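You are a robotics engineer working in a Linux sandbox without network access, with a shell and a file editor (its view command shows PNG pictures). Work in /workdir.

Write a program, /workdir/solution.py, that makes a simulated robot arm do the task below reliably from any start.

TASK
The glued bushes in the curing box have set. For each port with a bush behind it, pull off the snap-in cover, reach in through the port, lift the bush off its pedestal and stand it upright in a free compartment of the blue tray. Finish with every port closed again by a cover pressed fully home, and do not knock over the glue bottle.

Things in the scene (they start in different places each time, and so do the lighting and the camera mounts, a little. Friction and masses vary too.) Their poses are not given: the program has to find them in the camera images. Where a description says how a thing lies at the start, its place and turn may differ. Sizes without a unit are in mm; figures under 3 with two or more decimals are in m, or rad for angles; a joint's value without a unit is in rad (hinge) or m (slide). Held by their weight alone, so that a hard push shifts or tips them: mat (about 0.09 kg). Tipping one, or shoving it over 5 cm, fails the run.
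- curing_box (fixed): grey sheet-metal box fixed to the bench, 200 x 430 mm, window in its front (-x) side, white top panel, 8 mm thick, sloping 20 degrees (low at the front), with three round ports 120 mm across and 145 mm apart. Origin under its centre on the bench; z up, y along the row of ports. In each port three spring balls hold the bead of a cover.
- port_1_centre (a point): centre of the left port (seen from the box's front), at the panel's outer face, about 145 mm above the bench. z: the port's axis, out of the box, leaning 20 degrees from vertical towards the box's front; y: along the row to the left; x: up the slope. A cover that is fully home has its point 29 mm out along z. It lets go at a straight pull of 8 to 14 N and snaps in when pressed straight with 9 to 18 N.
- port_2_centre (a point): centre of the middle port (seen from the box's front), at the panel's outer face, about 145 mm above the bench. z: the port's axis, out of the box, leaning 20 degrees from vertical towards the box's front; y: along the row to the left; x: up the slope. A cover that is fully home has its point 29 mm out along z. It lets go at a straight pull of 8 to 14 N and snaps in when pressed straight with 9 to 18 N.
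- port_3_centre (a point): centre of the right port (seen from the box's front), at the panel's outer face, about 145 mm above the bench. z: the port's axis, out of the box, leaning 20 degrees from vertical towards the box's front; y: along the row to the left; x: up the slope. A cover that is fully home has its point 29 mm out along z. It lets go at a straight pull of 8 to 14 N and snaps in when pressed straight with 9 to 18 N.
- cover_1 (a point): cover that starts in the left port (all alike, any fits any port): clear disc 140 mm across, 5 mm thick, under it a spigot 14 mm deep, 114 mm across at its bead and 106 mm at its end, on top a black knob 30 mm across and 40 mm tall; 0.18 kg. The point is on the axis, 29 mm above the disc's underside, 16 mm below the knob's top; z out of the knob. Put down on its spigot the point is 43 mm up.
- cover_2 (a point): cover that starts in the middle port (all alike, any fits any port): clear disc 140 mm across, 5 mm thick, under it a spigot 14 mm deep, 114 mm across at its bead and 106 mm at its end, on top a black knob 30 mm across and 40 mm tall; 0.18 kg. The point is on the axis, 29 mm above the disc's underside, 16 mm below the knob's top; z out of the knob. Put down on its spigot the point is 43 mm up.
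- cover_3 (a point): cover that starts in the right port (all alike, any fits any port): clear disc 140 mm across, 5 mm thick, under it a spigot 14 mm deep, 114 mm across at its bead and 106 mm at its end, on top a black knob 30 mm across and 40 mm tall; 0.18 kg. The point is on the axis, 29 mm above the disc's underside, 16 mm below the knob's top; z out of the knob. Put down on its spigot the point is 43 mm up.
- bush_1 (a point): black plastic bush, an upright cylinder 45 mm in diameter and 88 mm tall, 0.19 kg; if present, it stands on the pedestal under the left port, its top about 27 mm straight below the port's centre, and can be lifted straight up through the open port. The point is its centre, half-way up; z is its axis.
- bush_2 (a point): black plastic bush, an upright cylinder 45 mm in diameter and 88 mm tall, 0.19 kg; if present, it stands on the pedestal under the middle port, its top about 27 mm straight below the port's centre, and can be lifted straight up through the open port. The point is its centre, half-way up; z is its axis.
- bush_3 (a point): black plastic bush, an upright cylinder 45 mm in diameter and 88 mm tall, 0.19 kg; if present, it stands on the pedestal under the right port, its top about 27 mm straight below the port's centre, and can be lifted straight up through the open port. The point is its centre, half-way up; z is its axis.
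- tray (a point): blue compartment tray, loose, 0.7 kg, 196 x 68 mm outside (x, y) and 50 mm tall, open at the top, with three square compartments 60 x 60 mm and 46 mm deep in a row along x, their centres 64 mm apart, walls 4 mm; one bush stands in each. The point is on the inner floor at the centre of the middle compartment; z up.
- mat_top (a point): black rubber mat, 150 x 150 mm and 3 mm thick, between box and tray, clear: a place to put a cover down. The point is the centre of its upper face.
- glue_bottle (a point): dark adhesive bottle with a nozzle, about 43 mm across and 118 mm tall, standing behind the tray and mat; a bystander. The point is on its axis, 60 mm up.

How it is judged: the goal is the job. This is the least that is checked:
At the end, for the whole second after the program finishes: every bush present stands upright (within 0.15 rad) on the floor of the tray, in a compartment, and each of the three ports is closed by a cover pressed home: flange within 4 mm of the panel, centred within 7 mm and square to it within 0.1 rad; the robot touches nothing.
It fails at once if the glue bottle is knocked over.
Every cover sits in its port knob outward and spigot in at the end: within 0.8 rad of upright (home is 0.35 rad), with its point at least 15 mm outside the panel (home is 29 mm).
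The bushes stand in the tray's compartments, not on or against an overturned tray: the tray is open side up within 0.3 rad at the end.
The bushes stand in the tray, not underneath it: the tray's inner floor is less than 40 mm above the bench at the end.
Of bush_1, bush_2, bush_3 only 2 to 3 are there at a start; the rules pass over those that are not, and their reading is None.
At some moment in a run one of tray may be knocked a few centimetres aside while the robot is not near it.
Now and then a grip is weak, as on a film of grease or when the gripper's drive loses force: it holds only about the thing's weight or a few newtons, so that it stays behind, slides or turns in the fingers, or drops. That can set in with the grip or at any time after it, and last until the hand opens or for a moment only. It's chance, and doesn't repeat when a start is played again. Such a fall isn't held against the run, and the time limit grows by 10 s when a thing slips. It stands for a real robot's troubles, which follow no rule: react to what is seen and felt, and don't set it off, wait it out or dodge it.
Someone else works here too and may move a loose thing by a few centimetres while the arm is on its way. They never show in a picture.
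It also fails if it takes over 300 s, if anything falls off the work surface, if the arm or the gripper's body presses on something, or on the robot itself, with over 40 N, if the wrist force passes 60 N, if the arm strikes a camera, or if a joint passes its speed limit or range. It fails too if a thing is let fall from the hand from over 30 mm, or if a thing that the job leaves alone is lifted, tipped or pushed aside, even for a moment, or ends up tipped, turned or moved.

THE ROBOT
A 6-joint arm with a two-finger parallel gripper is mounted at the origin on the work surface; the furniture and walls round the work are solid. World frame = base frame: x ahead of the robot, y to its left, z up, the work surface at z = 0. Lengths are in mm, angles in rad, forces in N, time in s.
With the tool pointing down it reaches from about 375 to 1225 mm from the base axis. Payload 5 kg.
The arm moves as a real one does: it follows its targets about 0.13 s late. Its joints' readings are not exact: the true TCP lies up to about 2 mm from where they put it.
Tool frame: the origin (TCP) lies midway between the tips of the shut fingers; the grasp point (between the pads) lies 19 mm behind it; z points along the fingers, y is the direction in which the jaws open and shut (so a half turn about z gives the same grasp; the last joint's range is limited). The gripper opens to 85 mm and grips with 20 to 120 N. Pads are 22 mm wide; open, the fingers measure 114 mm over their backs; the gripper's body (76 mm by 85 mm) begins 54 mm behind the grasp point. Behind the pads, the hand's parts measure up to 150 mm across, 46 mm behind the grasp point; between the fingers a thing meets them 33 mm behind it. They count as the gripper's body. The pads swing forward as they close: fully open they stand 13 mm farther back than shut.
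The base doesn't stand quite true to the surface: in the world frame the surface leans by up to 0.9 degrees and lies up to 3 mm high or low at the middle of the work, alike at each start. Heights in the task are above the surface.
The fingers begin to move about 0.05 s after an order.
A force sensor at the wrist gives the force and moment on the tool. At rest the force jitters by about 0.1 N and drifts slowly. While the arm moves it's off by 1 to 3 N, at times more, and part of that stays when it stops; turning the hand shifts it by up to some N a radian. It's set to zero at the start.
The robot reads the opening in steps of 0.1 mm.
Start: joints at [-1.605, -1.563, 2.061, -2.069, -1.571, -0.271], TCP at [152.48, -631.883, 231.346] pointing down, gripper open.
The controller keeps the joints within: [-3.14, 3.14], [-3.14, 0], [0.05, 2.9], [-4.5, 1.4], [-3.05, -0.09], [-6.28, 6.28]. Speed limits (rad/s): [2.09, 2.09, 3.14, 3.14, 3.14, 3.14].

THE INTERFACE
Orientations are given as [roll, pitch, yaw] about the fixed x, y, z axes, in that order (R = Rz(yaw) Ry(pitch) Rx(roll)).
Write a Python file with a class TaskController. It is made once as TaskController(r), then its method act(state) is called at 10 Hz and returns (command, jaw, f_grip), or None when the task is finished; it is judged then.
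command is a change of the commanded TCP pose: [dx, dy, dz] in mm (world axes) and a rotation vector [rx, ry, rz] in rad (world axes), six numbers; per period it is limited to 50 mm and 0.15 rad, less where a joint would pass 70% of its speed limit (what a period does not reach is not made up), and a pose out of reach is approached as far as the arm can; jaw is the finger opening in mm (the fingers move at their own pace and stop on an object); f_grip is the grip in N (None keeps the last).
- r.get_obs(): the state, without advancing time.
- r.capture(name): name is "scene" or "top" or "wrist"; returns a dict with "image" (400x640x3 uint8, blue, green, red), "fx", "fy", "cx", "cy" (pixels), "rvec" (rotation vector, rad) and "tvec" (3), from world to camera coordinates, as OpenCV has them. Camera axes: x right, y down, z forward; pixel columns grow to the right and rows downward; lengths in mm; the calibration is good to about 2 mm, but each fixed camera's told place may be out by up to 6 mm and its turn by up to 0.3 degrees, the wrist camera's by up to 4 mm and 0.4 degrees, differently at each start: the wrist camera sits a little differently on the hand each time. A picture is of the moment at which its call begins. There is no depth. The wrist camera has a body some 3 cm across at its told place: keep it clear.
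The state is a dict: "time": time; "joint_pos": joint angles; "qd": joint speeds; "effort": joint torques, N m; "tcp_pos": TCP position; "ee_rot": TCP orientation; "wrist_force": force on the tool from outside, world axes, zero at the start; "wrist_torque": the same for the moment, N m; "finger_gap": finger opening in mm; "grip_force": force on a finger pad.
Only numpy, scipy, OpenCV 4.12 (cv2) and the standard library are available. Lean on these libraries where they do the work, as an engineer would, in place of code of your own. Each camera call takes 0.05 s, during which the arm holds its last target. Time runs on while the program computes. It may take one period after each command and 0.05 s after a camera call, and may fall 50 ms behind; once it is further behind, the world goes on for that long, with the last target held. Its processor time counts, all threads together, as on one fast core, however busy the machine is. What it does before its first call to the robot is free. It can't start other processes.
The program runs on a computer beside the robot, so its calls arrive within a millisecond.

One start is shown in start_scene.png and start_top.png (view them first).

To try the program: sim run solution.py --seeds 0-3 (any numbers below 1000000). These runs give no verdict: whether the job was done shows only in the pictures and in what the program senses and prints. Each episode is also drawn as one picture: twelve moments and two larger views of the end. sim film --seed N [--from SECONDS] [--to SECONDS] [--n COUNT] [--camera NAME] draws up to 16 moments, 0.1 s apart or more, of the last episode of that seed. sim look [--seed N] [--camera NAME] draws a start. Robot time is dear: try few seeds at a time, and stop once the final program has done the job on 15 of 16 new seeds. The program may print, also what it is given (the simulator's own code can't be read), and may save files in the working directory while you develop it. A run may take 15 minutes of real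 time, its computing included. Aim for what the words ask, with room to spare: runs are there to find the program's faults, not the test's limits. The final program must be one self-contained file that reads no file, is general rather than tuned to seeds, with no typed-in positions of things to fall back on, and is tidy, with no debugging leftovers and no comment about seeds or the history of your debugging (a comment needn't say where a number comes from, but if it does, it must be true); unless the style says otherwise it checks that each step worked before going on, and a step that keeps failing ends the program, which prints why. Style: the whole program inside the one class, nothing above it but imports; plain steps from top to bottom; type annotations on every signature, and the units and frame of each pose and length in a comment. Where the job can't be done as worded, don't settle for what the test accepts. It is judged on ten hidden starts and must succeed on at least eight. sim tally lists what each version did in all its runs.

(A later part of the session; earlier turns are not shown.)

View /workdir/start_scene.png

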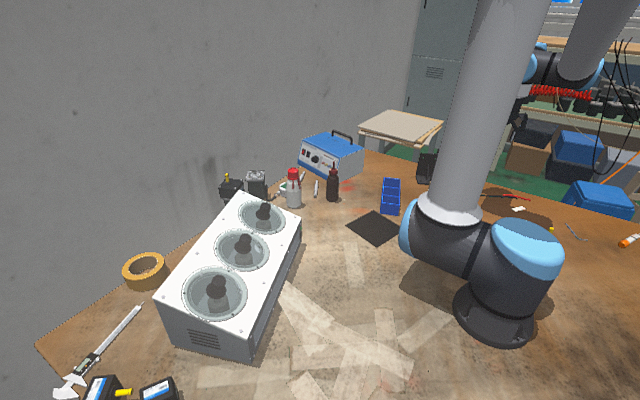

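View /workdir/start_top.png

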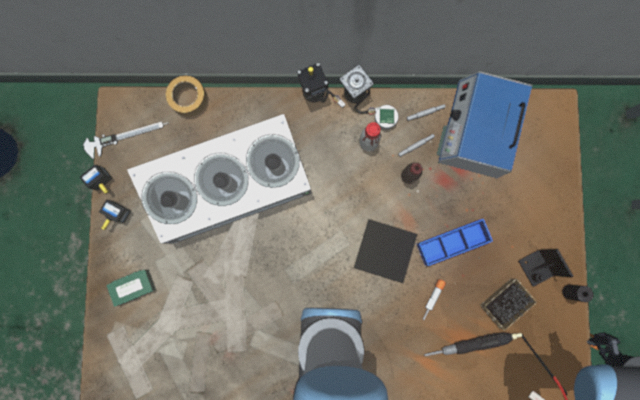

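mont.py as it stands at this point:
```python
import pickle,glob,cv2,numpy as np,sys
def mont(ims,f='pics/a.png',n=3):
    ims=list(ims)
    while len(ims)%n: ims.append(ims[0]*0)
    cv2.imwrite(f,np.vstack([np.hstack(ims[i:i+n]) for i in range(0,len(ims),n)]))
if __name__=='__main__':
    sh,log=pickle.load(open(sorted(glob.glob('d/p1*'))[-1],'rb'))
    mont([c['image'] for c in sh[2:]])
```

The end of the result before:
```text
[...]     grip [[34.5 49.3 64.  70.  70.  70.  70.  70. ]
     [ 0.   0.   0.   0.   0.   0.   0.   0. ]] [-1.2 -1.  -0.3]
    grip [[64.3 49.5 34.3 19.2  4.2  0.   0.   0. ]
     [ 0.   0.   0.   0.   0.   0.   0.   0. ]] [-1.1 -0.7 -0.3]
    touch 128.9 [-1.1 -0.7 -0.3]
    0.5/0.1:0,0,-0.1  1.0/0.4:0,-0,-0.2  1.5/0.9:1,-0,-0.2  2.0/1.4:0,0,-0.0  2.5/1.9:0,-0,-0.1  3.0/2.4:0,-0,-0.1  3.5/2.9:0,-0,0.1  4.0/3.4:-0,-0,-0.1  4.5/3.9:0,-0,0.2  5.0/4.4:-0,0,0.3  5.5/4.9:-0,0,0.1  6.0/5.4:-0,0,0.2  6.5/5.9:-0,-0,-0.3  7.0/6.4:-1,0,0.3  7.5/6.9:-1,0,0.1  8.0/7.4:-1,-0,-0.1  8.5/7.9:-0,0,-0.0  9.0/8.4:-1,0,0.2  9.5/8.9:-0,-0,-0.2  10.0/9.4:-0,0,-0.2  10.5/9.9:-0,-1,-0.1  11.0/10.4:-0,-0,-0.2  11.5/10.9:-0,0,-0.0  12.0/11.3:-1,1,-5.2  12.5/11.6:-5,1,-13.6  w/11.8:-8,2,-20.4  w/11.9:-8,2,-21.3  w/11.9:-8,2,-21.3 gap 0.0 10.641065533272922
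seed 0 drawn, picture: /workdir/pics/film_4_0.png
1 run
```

```bash
cd /workdir; cat > a3.py <<'E'
from mont import *
sh,log,P,fix=pickle.load(open('d/p2_610235.pkl','rb'))
ims=[]
for i,c in enumerate(sh):
    im=c['image'].copy(); cv2.putText(im,'%d %s'%(i,c['tag']),(5,20),0,.7,(0,255,255),2); ims.append(im)
mont(ims[1:16]); mont(ims[16:31],'pics/b.png'); mont(ims[31:],'pics/c.png')
E
python3 a3.py
```

View /workdir/pics/a.png

View /workdir/pics/b.png

View /workdir/pics/c.png

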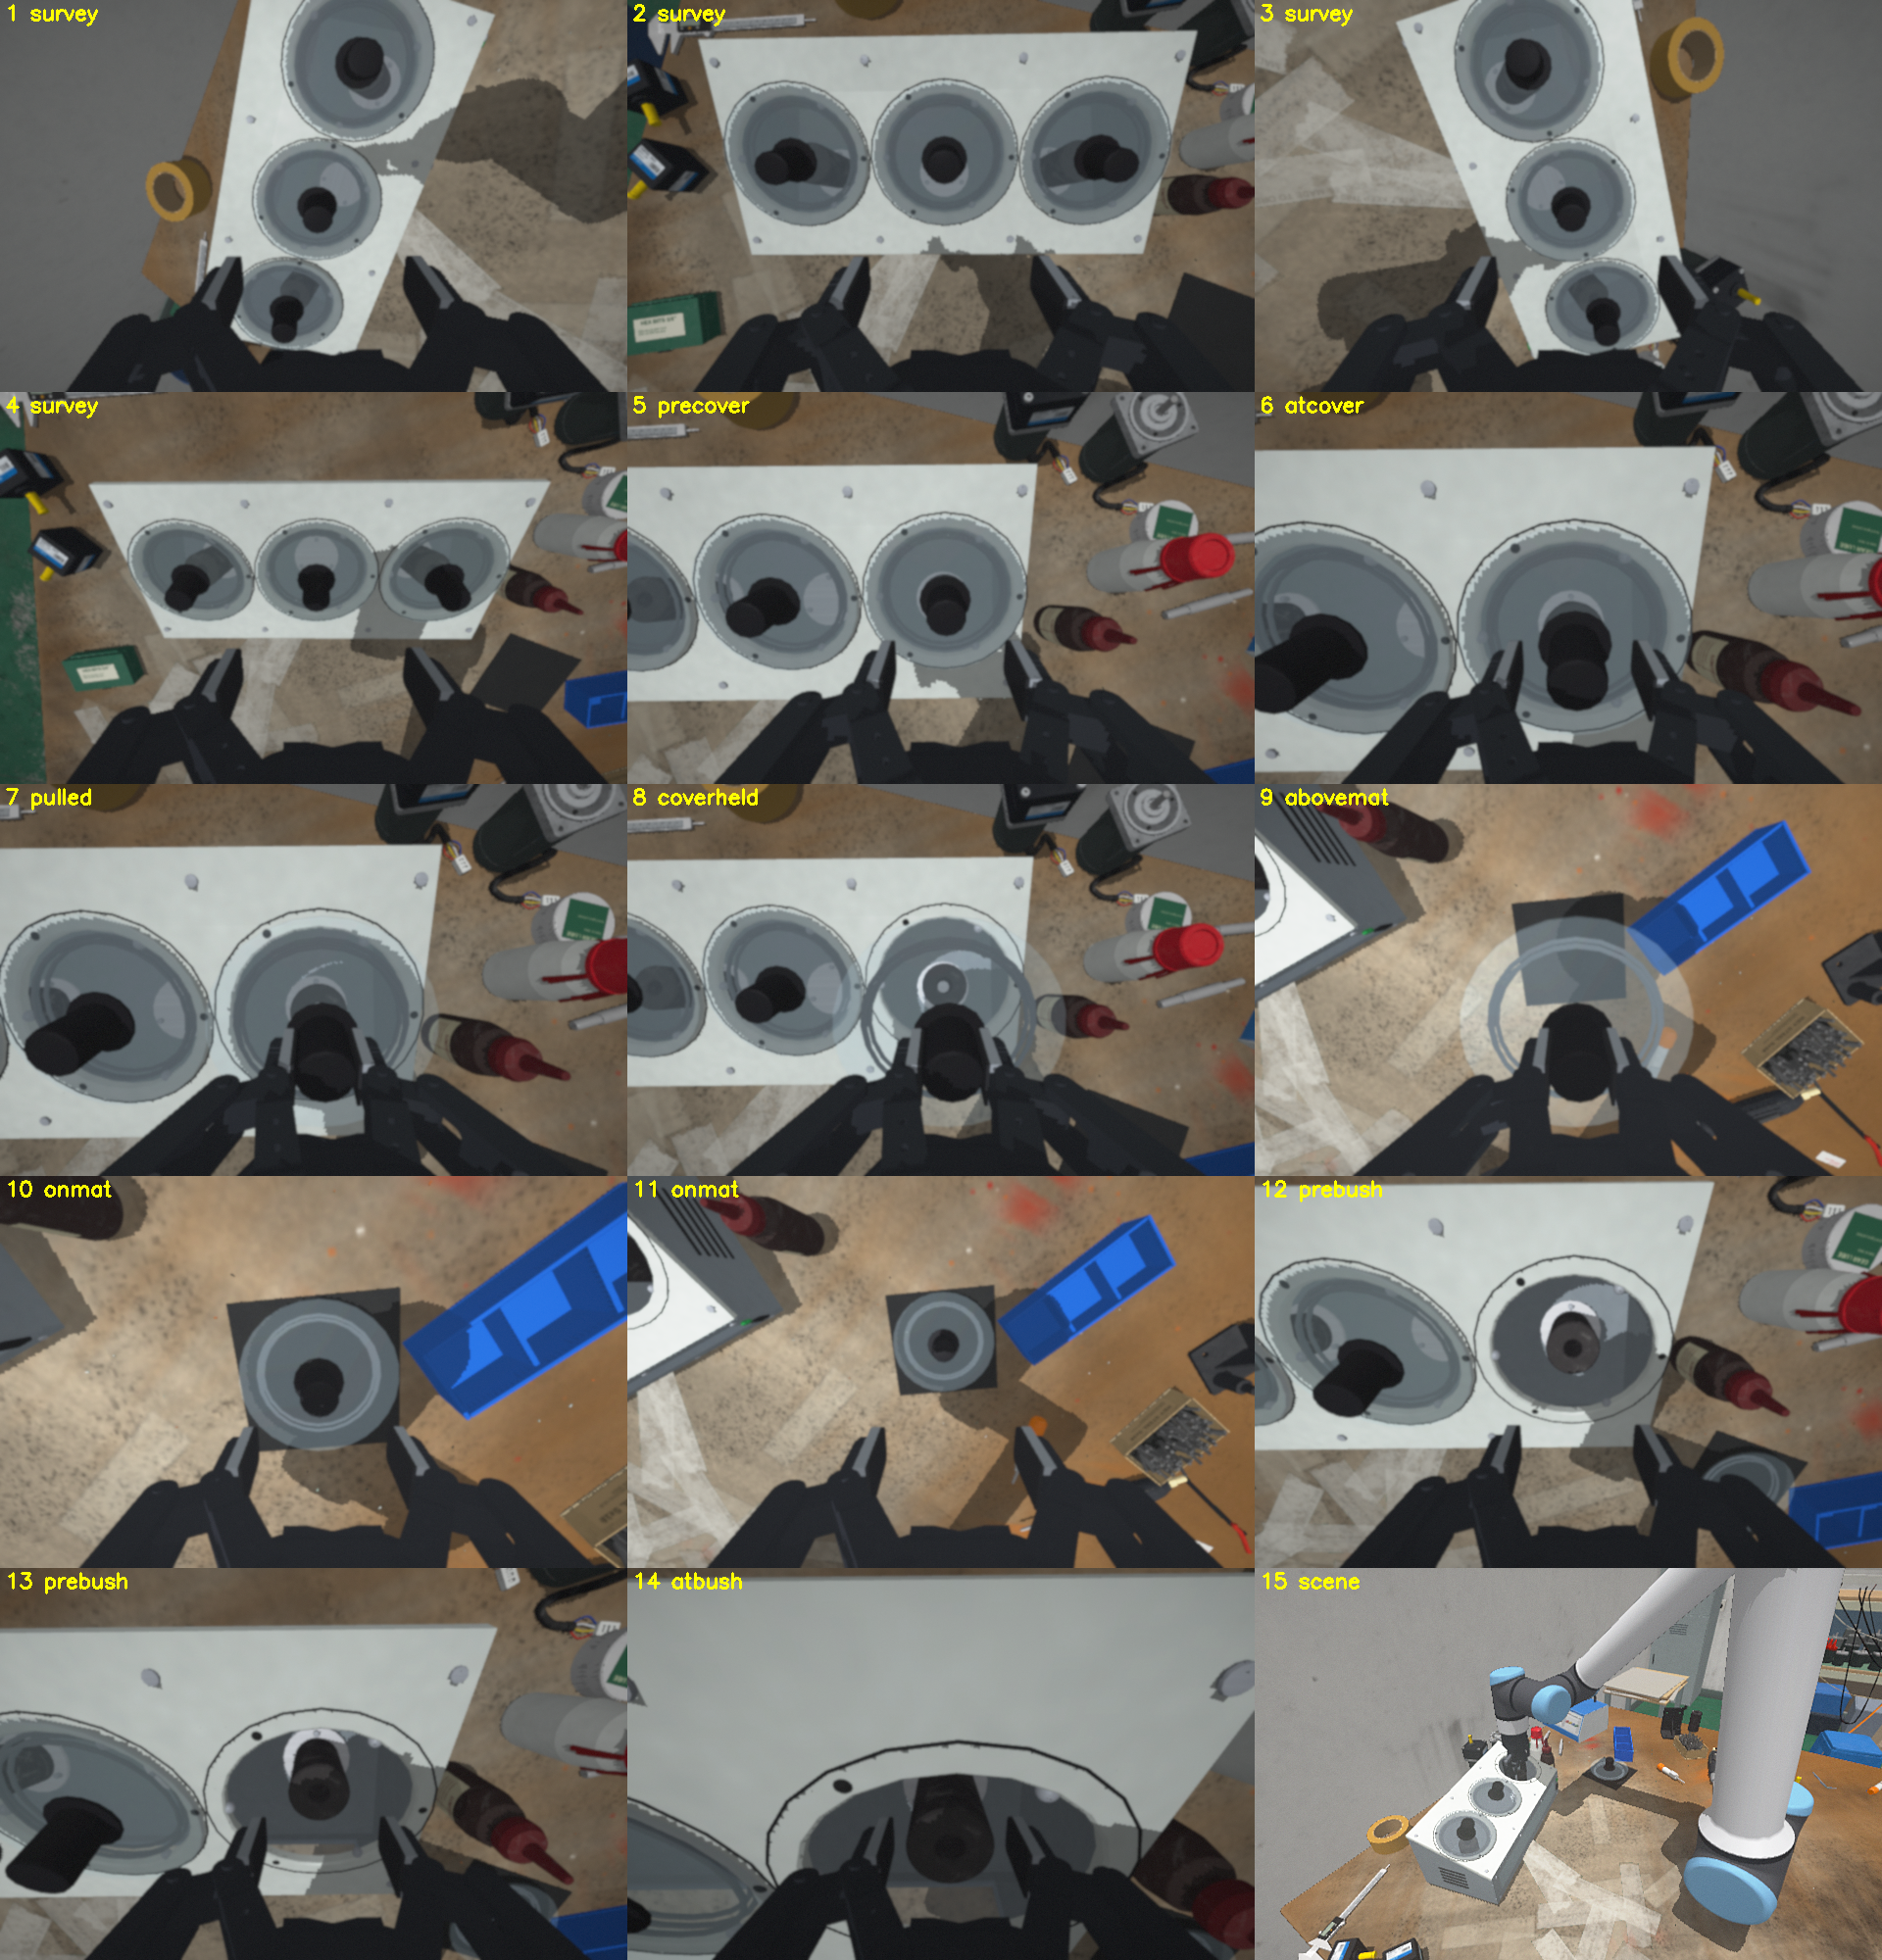

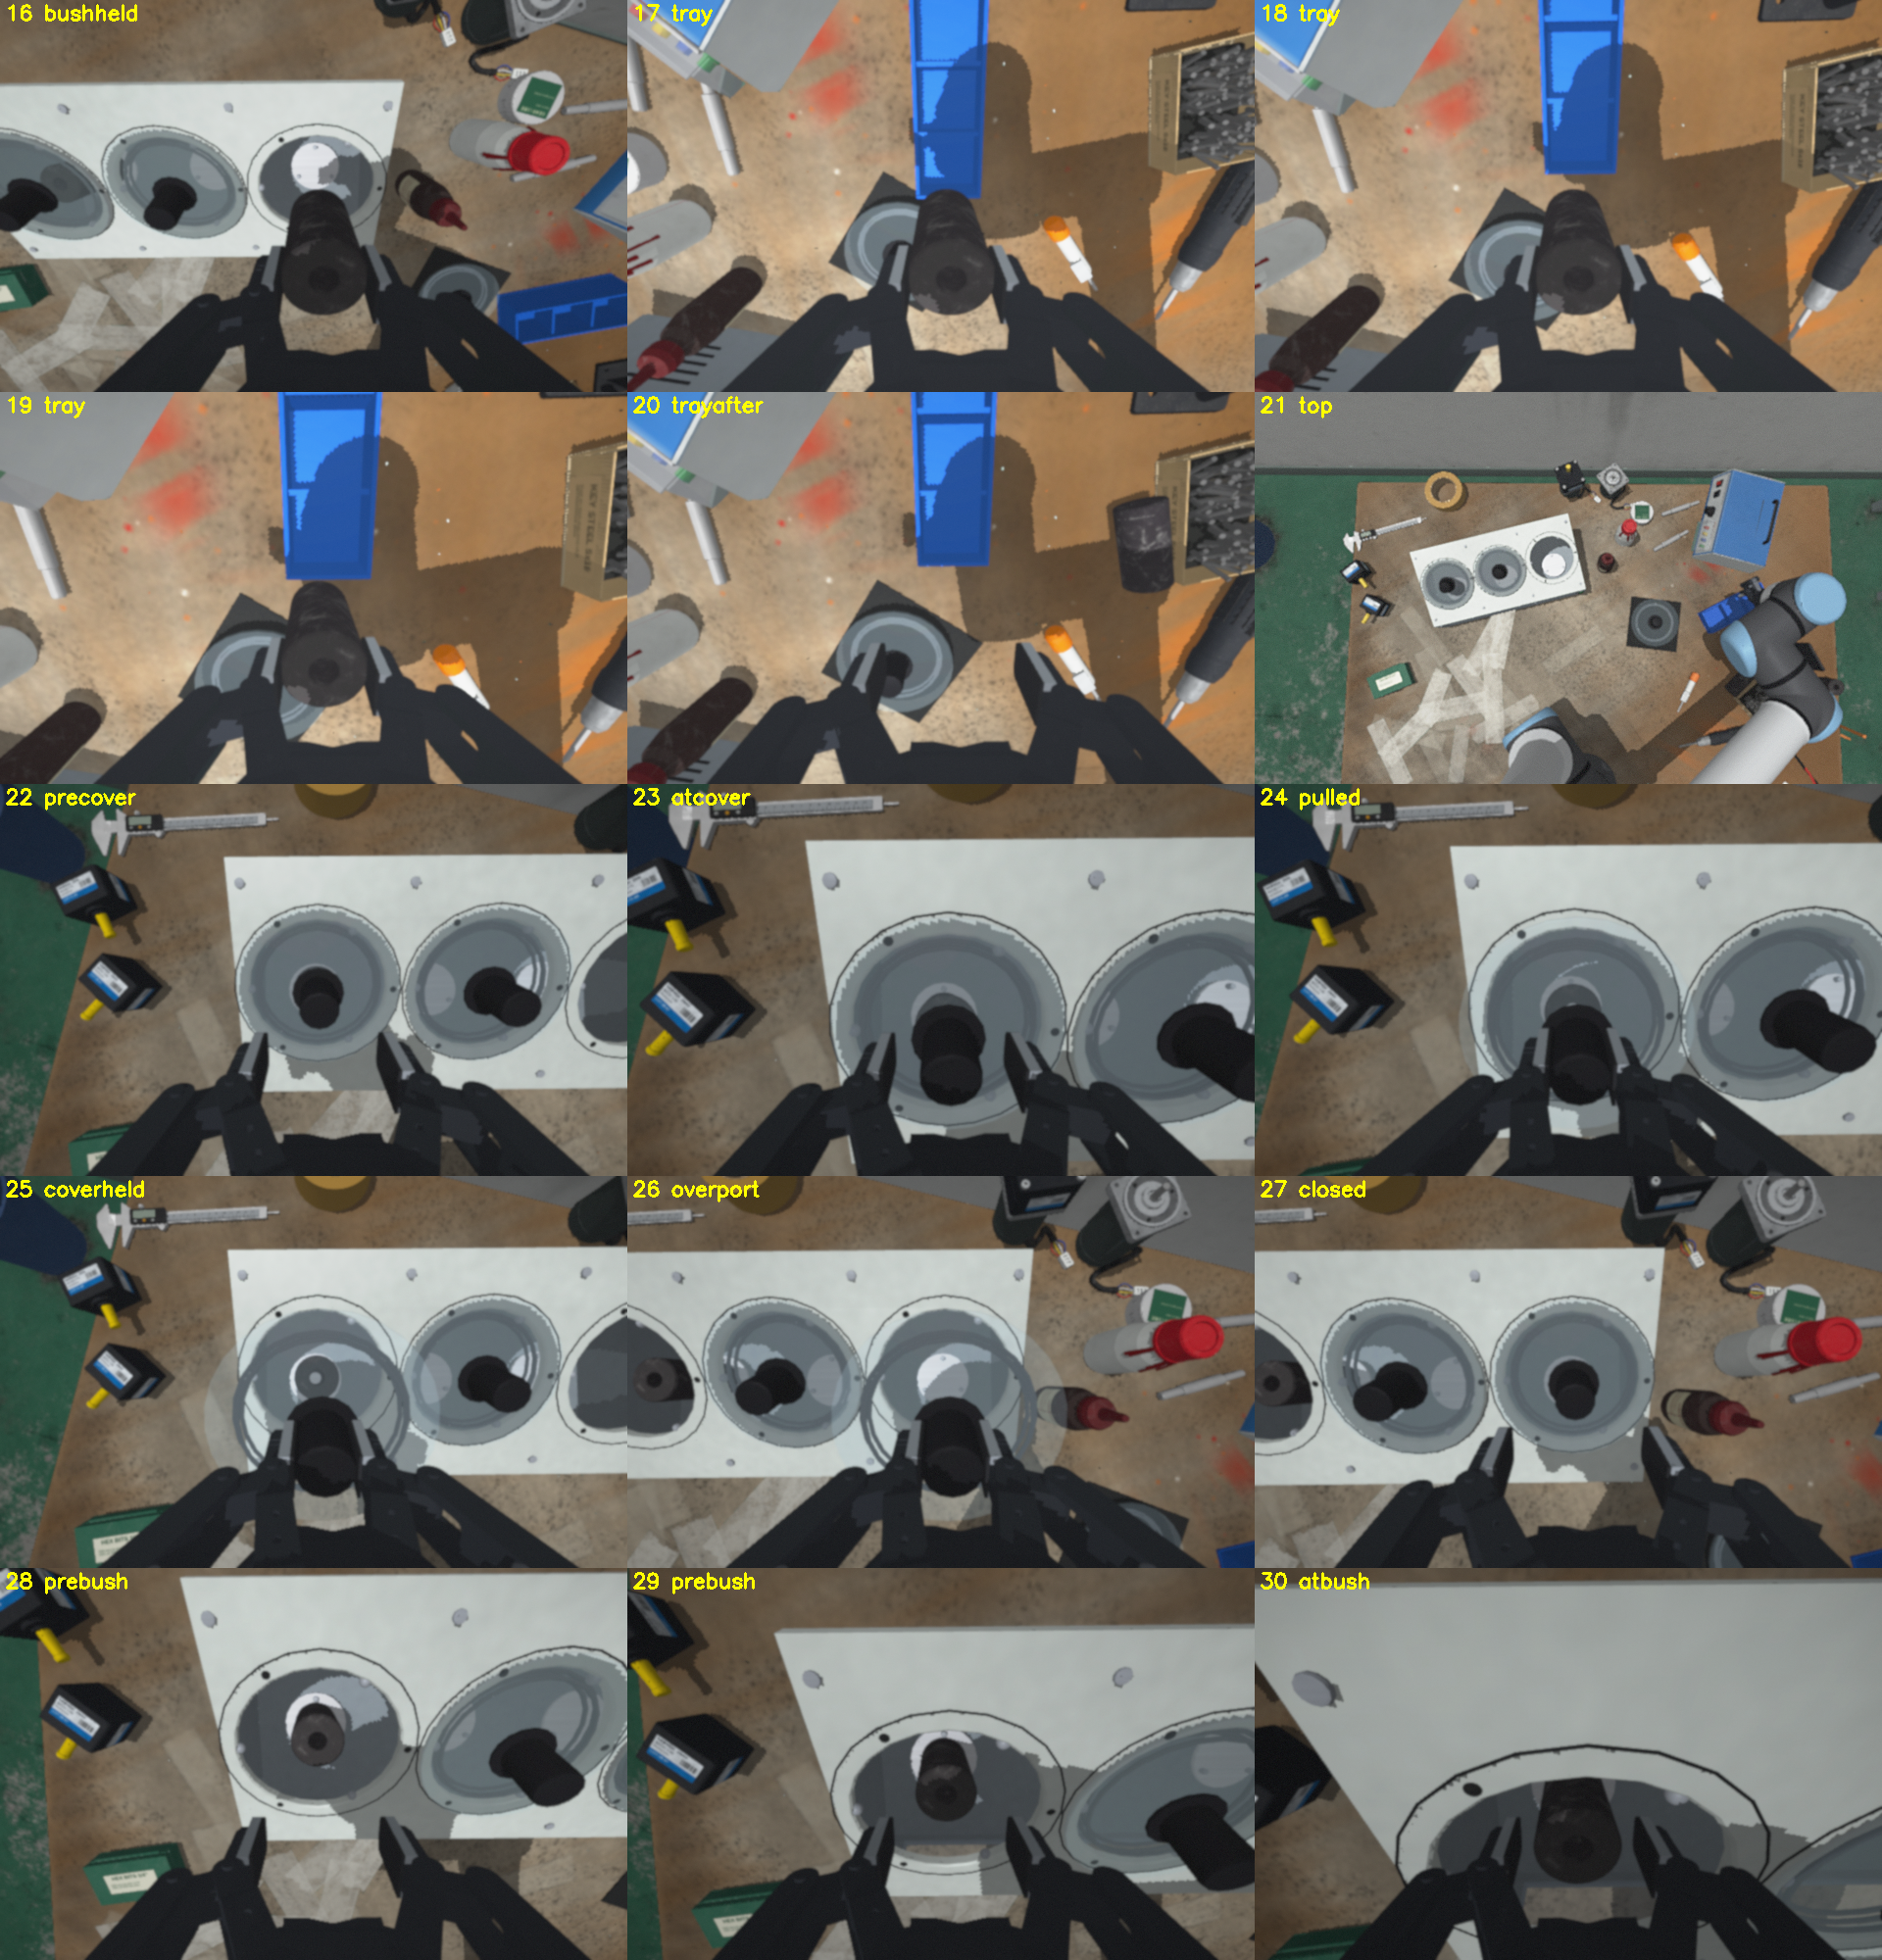

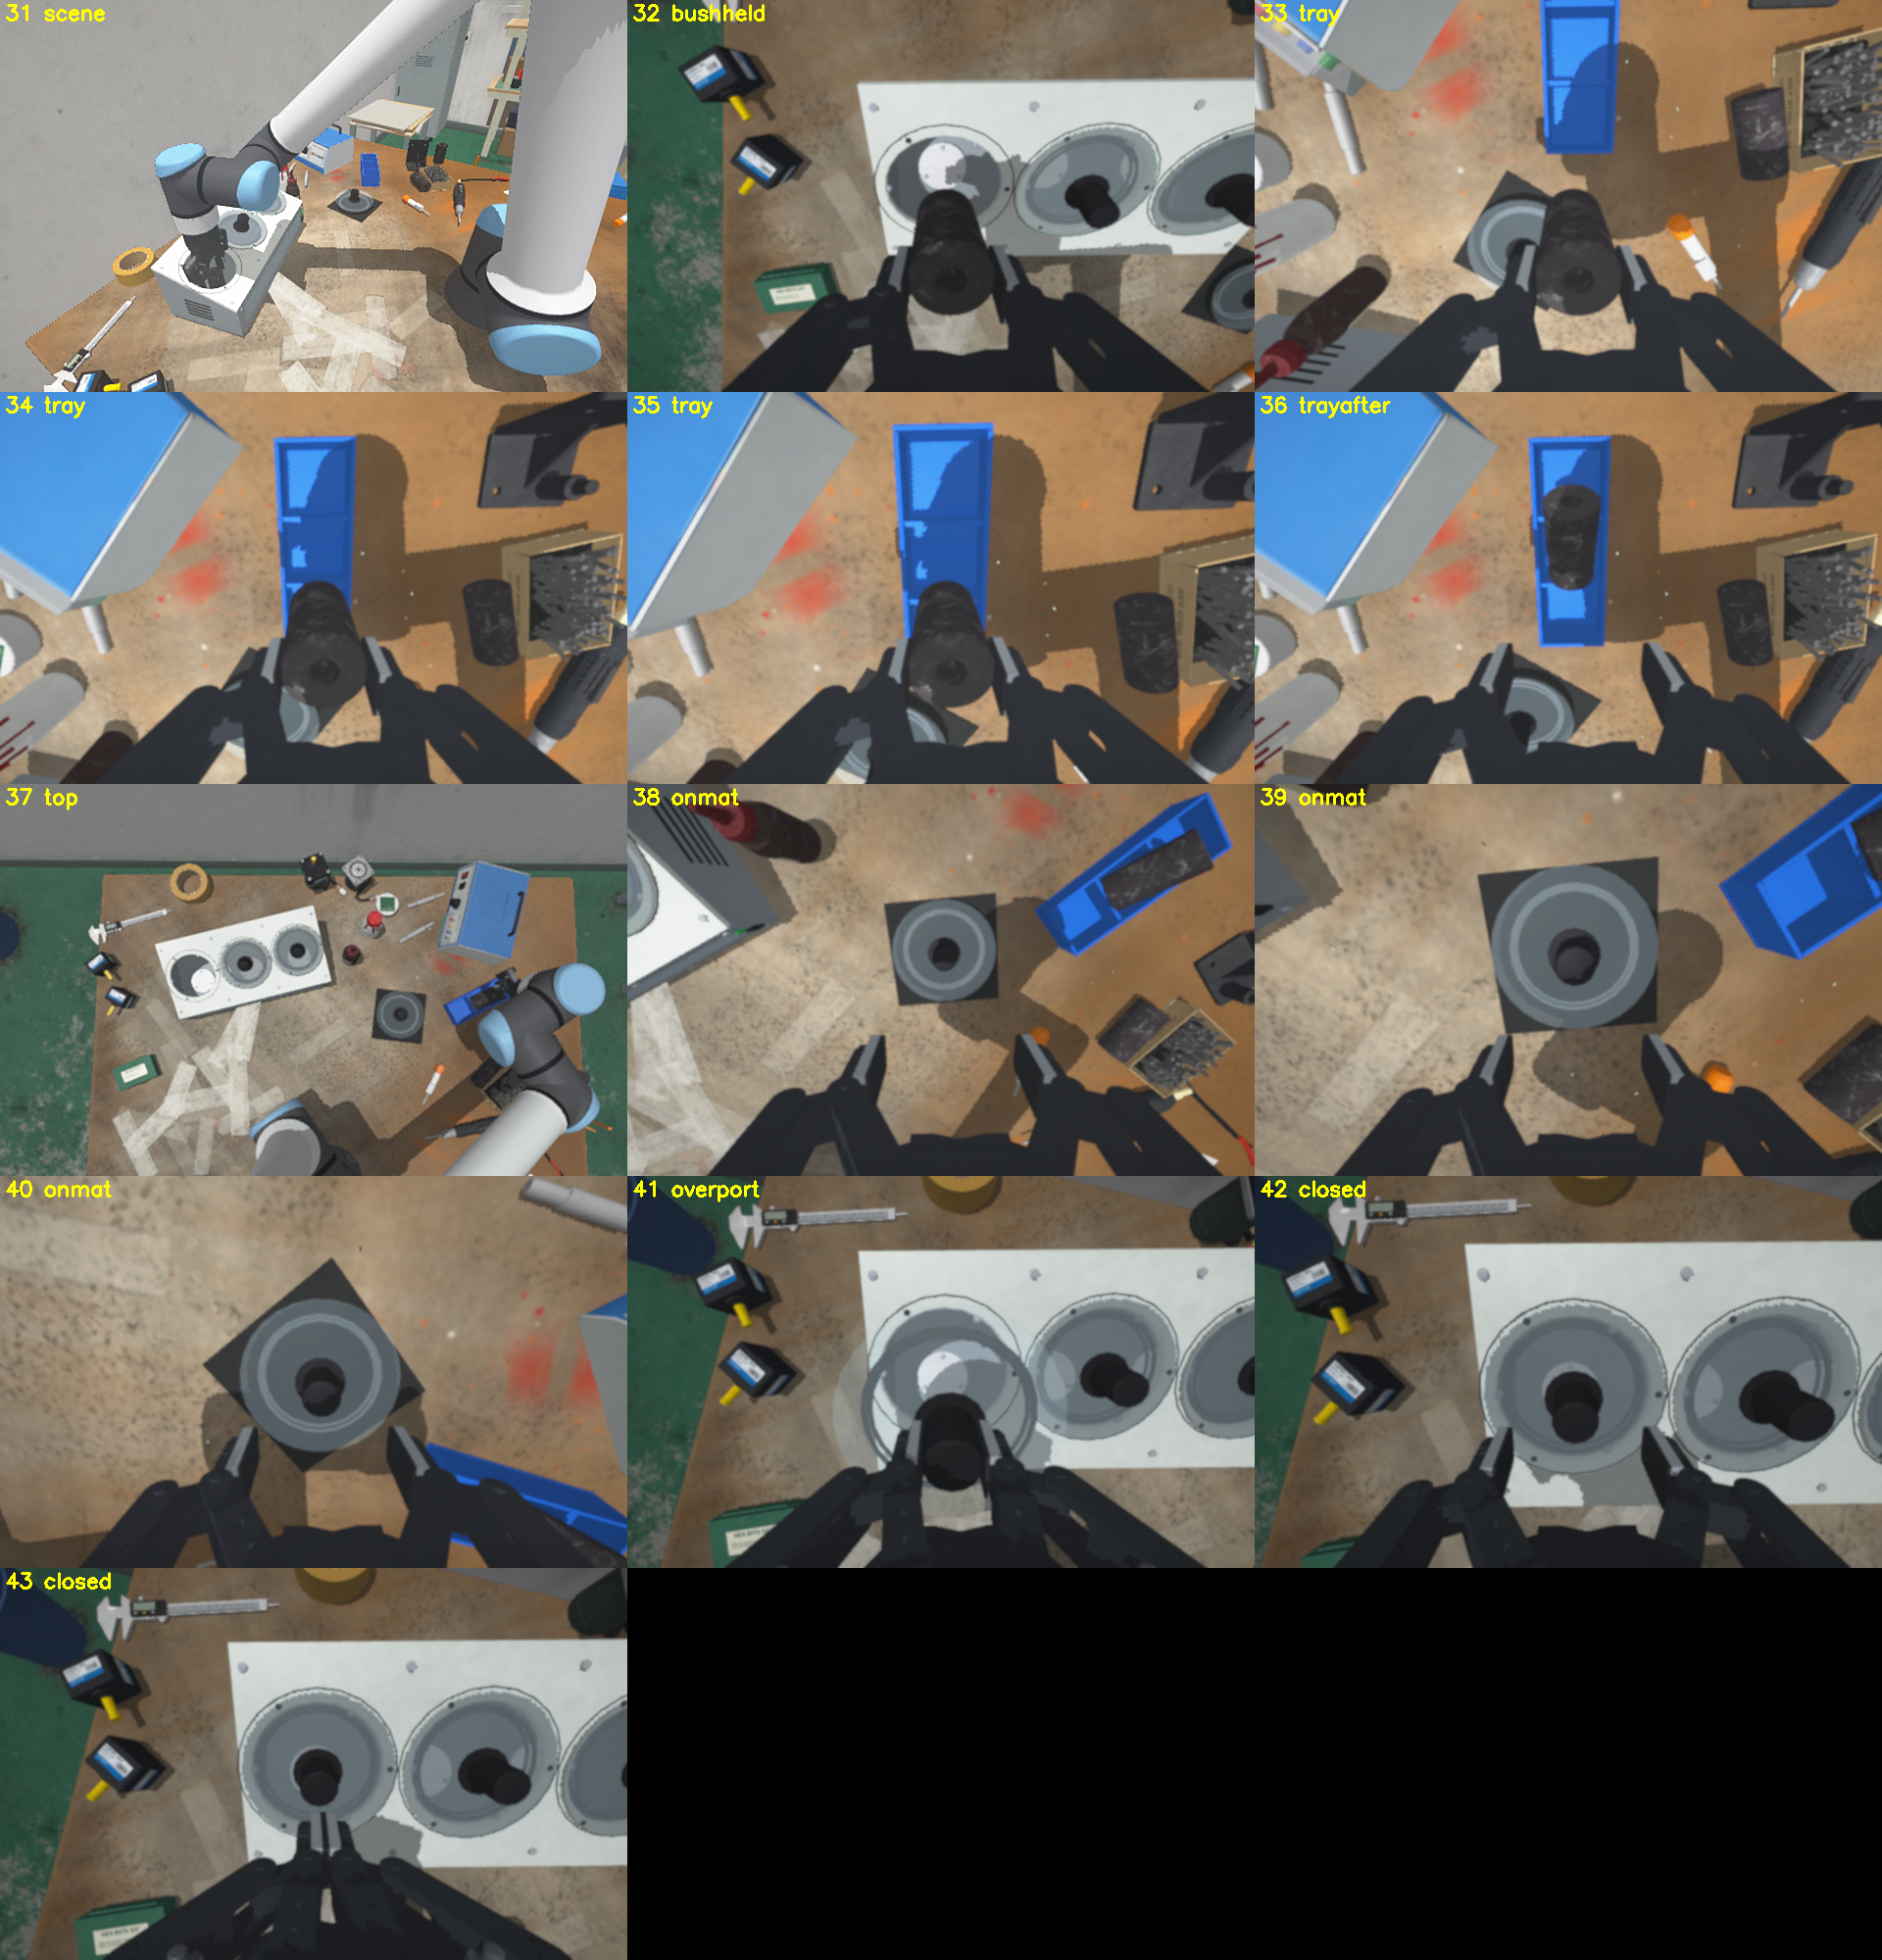

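```bash
cd /workdir; cat > a4.py <<'E'
from mont import *
sh,log,P,fix=pickle.load(open('d/p2_610235.pkl','rb'))
g=lambda im:(255*(im/255.)**.6).astype(np.uint8)
z=lambda i,x,y:g(cv2.resize(sh[i]['image'][y:y+220,x:x+300],None,fx=3,fy=3,interpolation=cv2.INTER_CUBIC))
mont([z(6,0,140),z(9,170,120),z(12,170,70),z(39,170,50),z(16,170,140),z(25,170,120)],n=2)
E
python3 a4.py; sim tally
```

View /workdir/pics/a.png

```text
version 1, probe0.py: 2 runs, on seeds 0-1; peak wrist force 0 N, highest fall 0 mm, largest shift of a thing to be left alone 0 mm
version 2, probe1.py: 1 runs, on seeds 0; peak wrist force 1 N, highest fall 0 mm, largest shift of a thing to be left alone 0 mm
version 3, probe2.py: 1 runs, on seeds 0; peak wrist force 40 N, highest fall 11 mm, largest shift of a thing to be left alone 0 mm
The program as it stands hasn't run.
```

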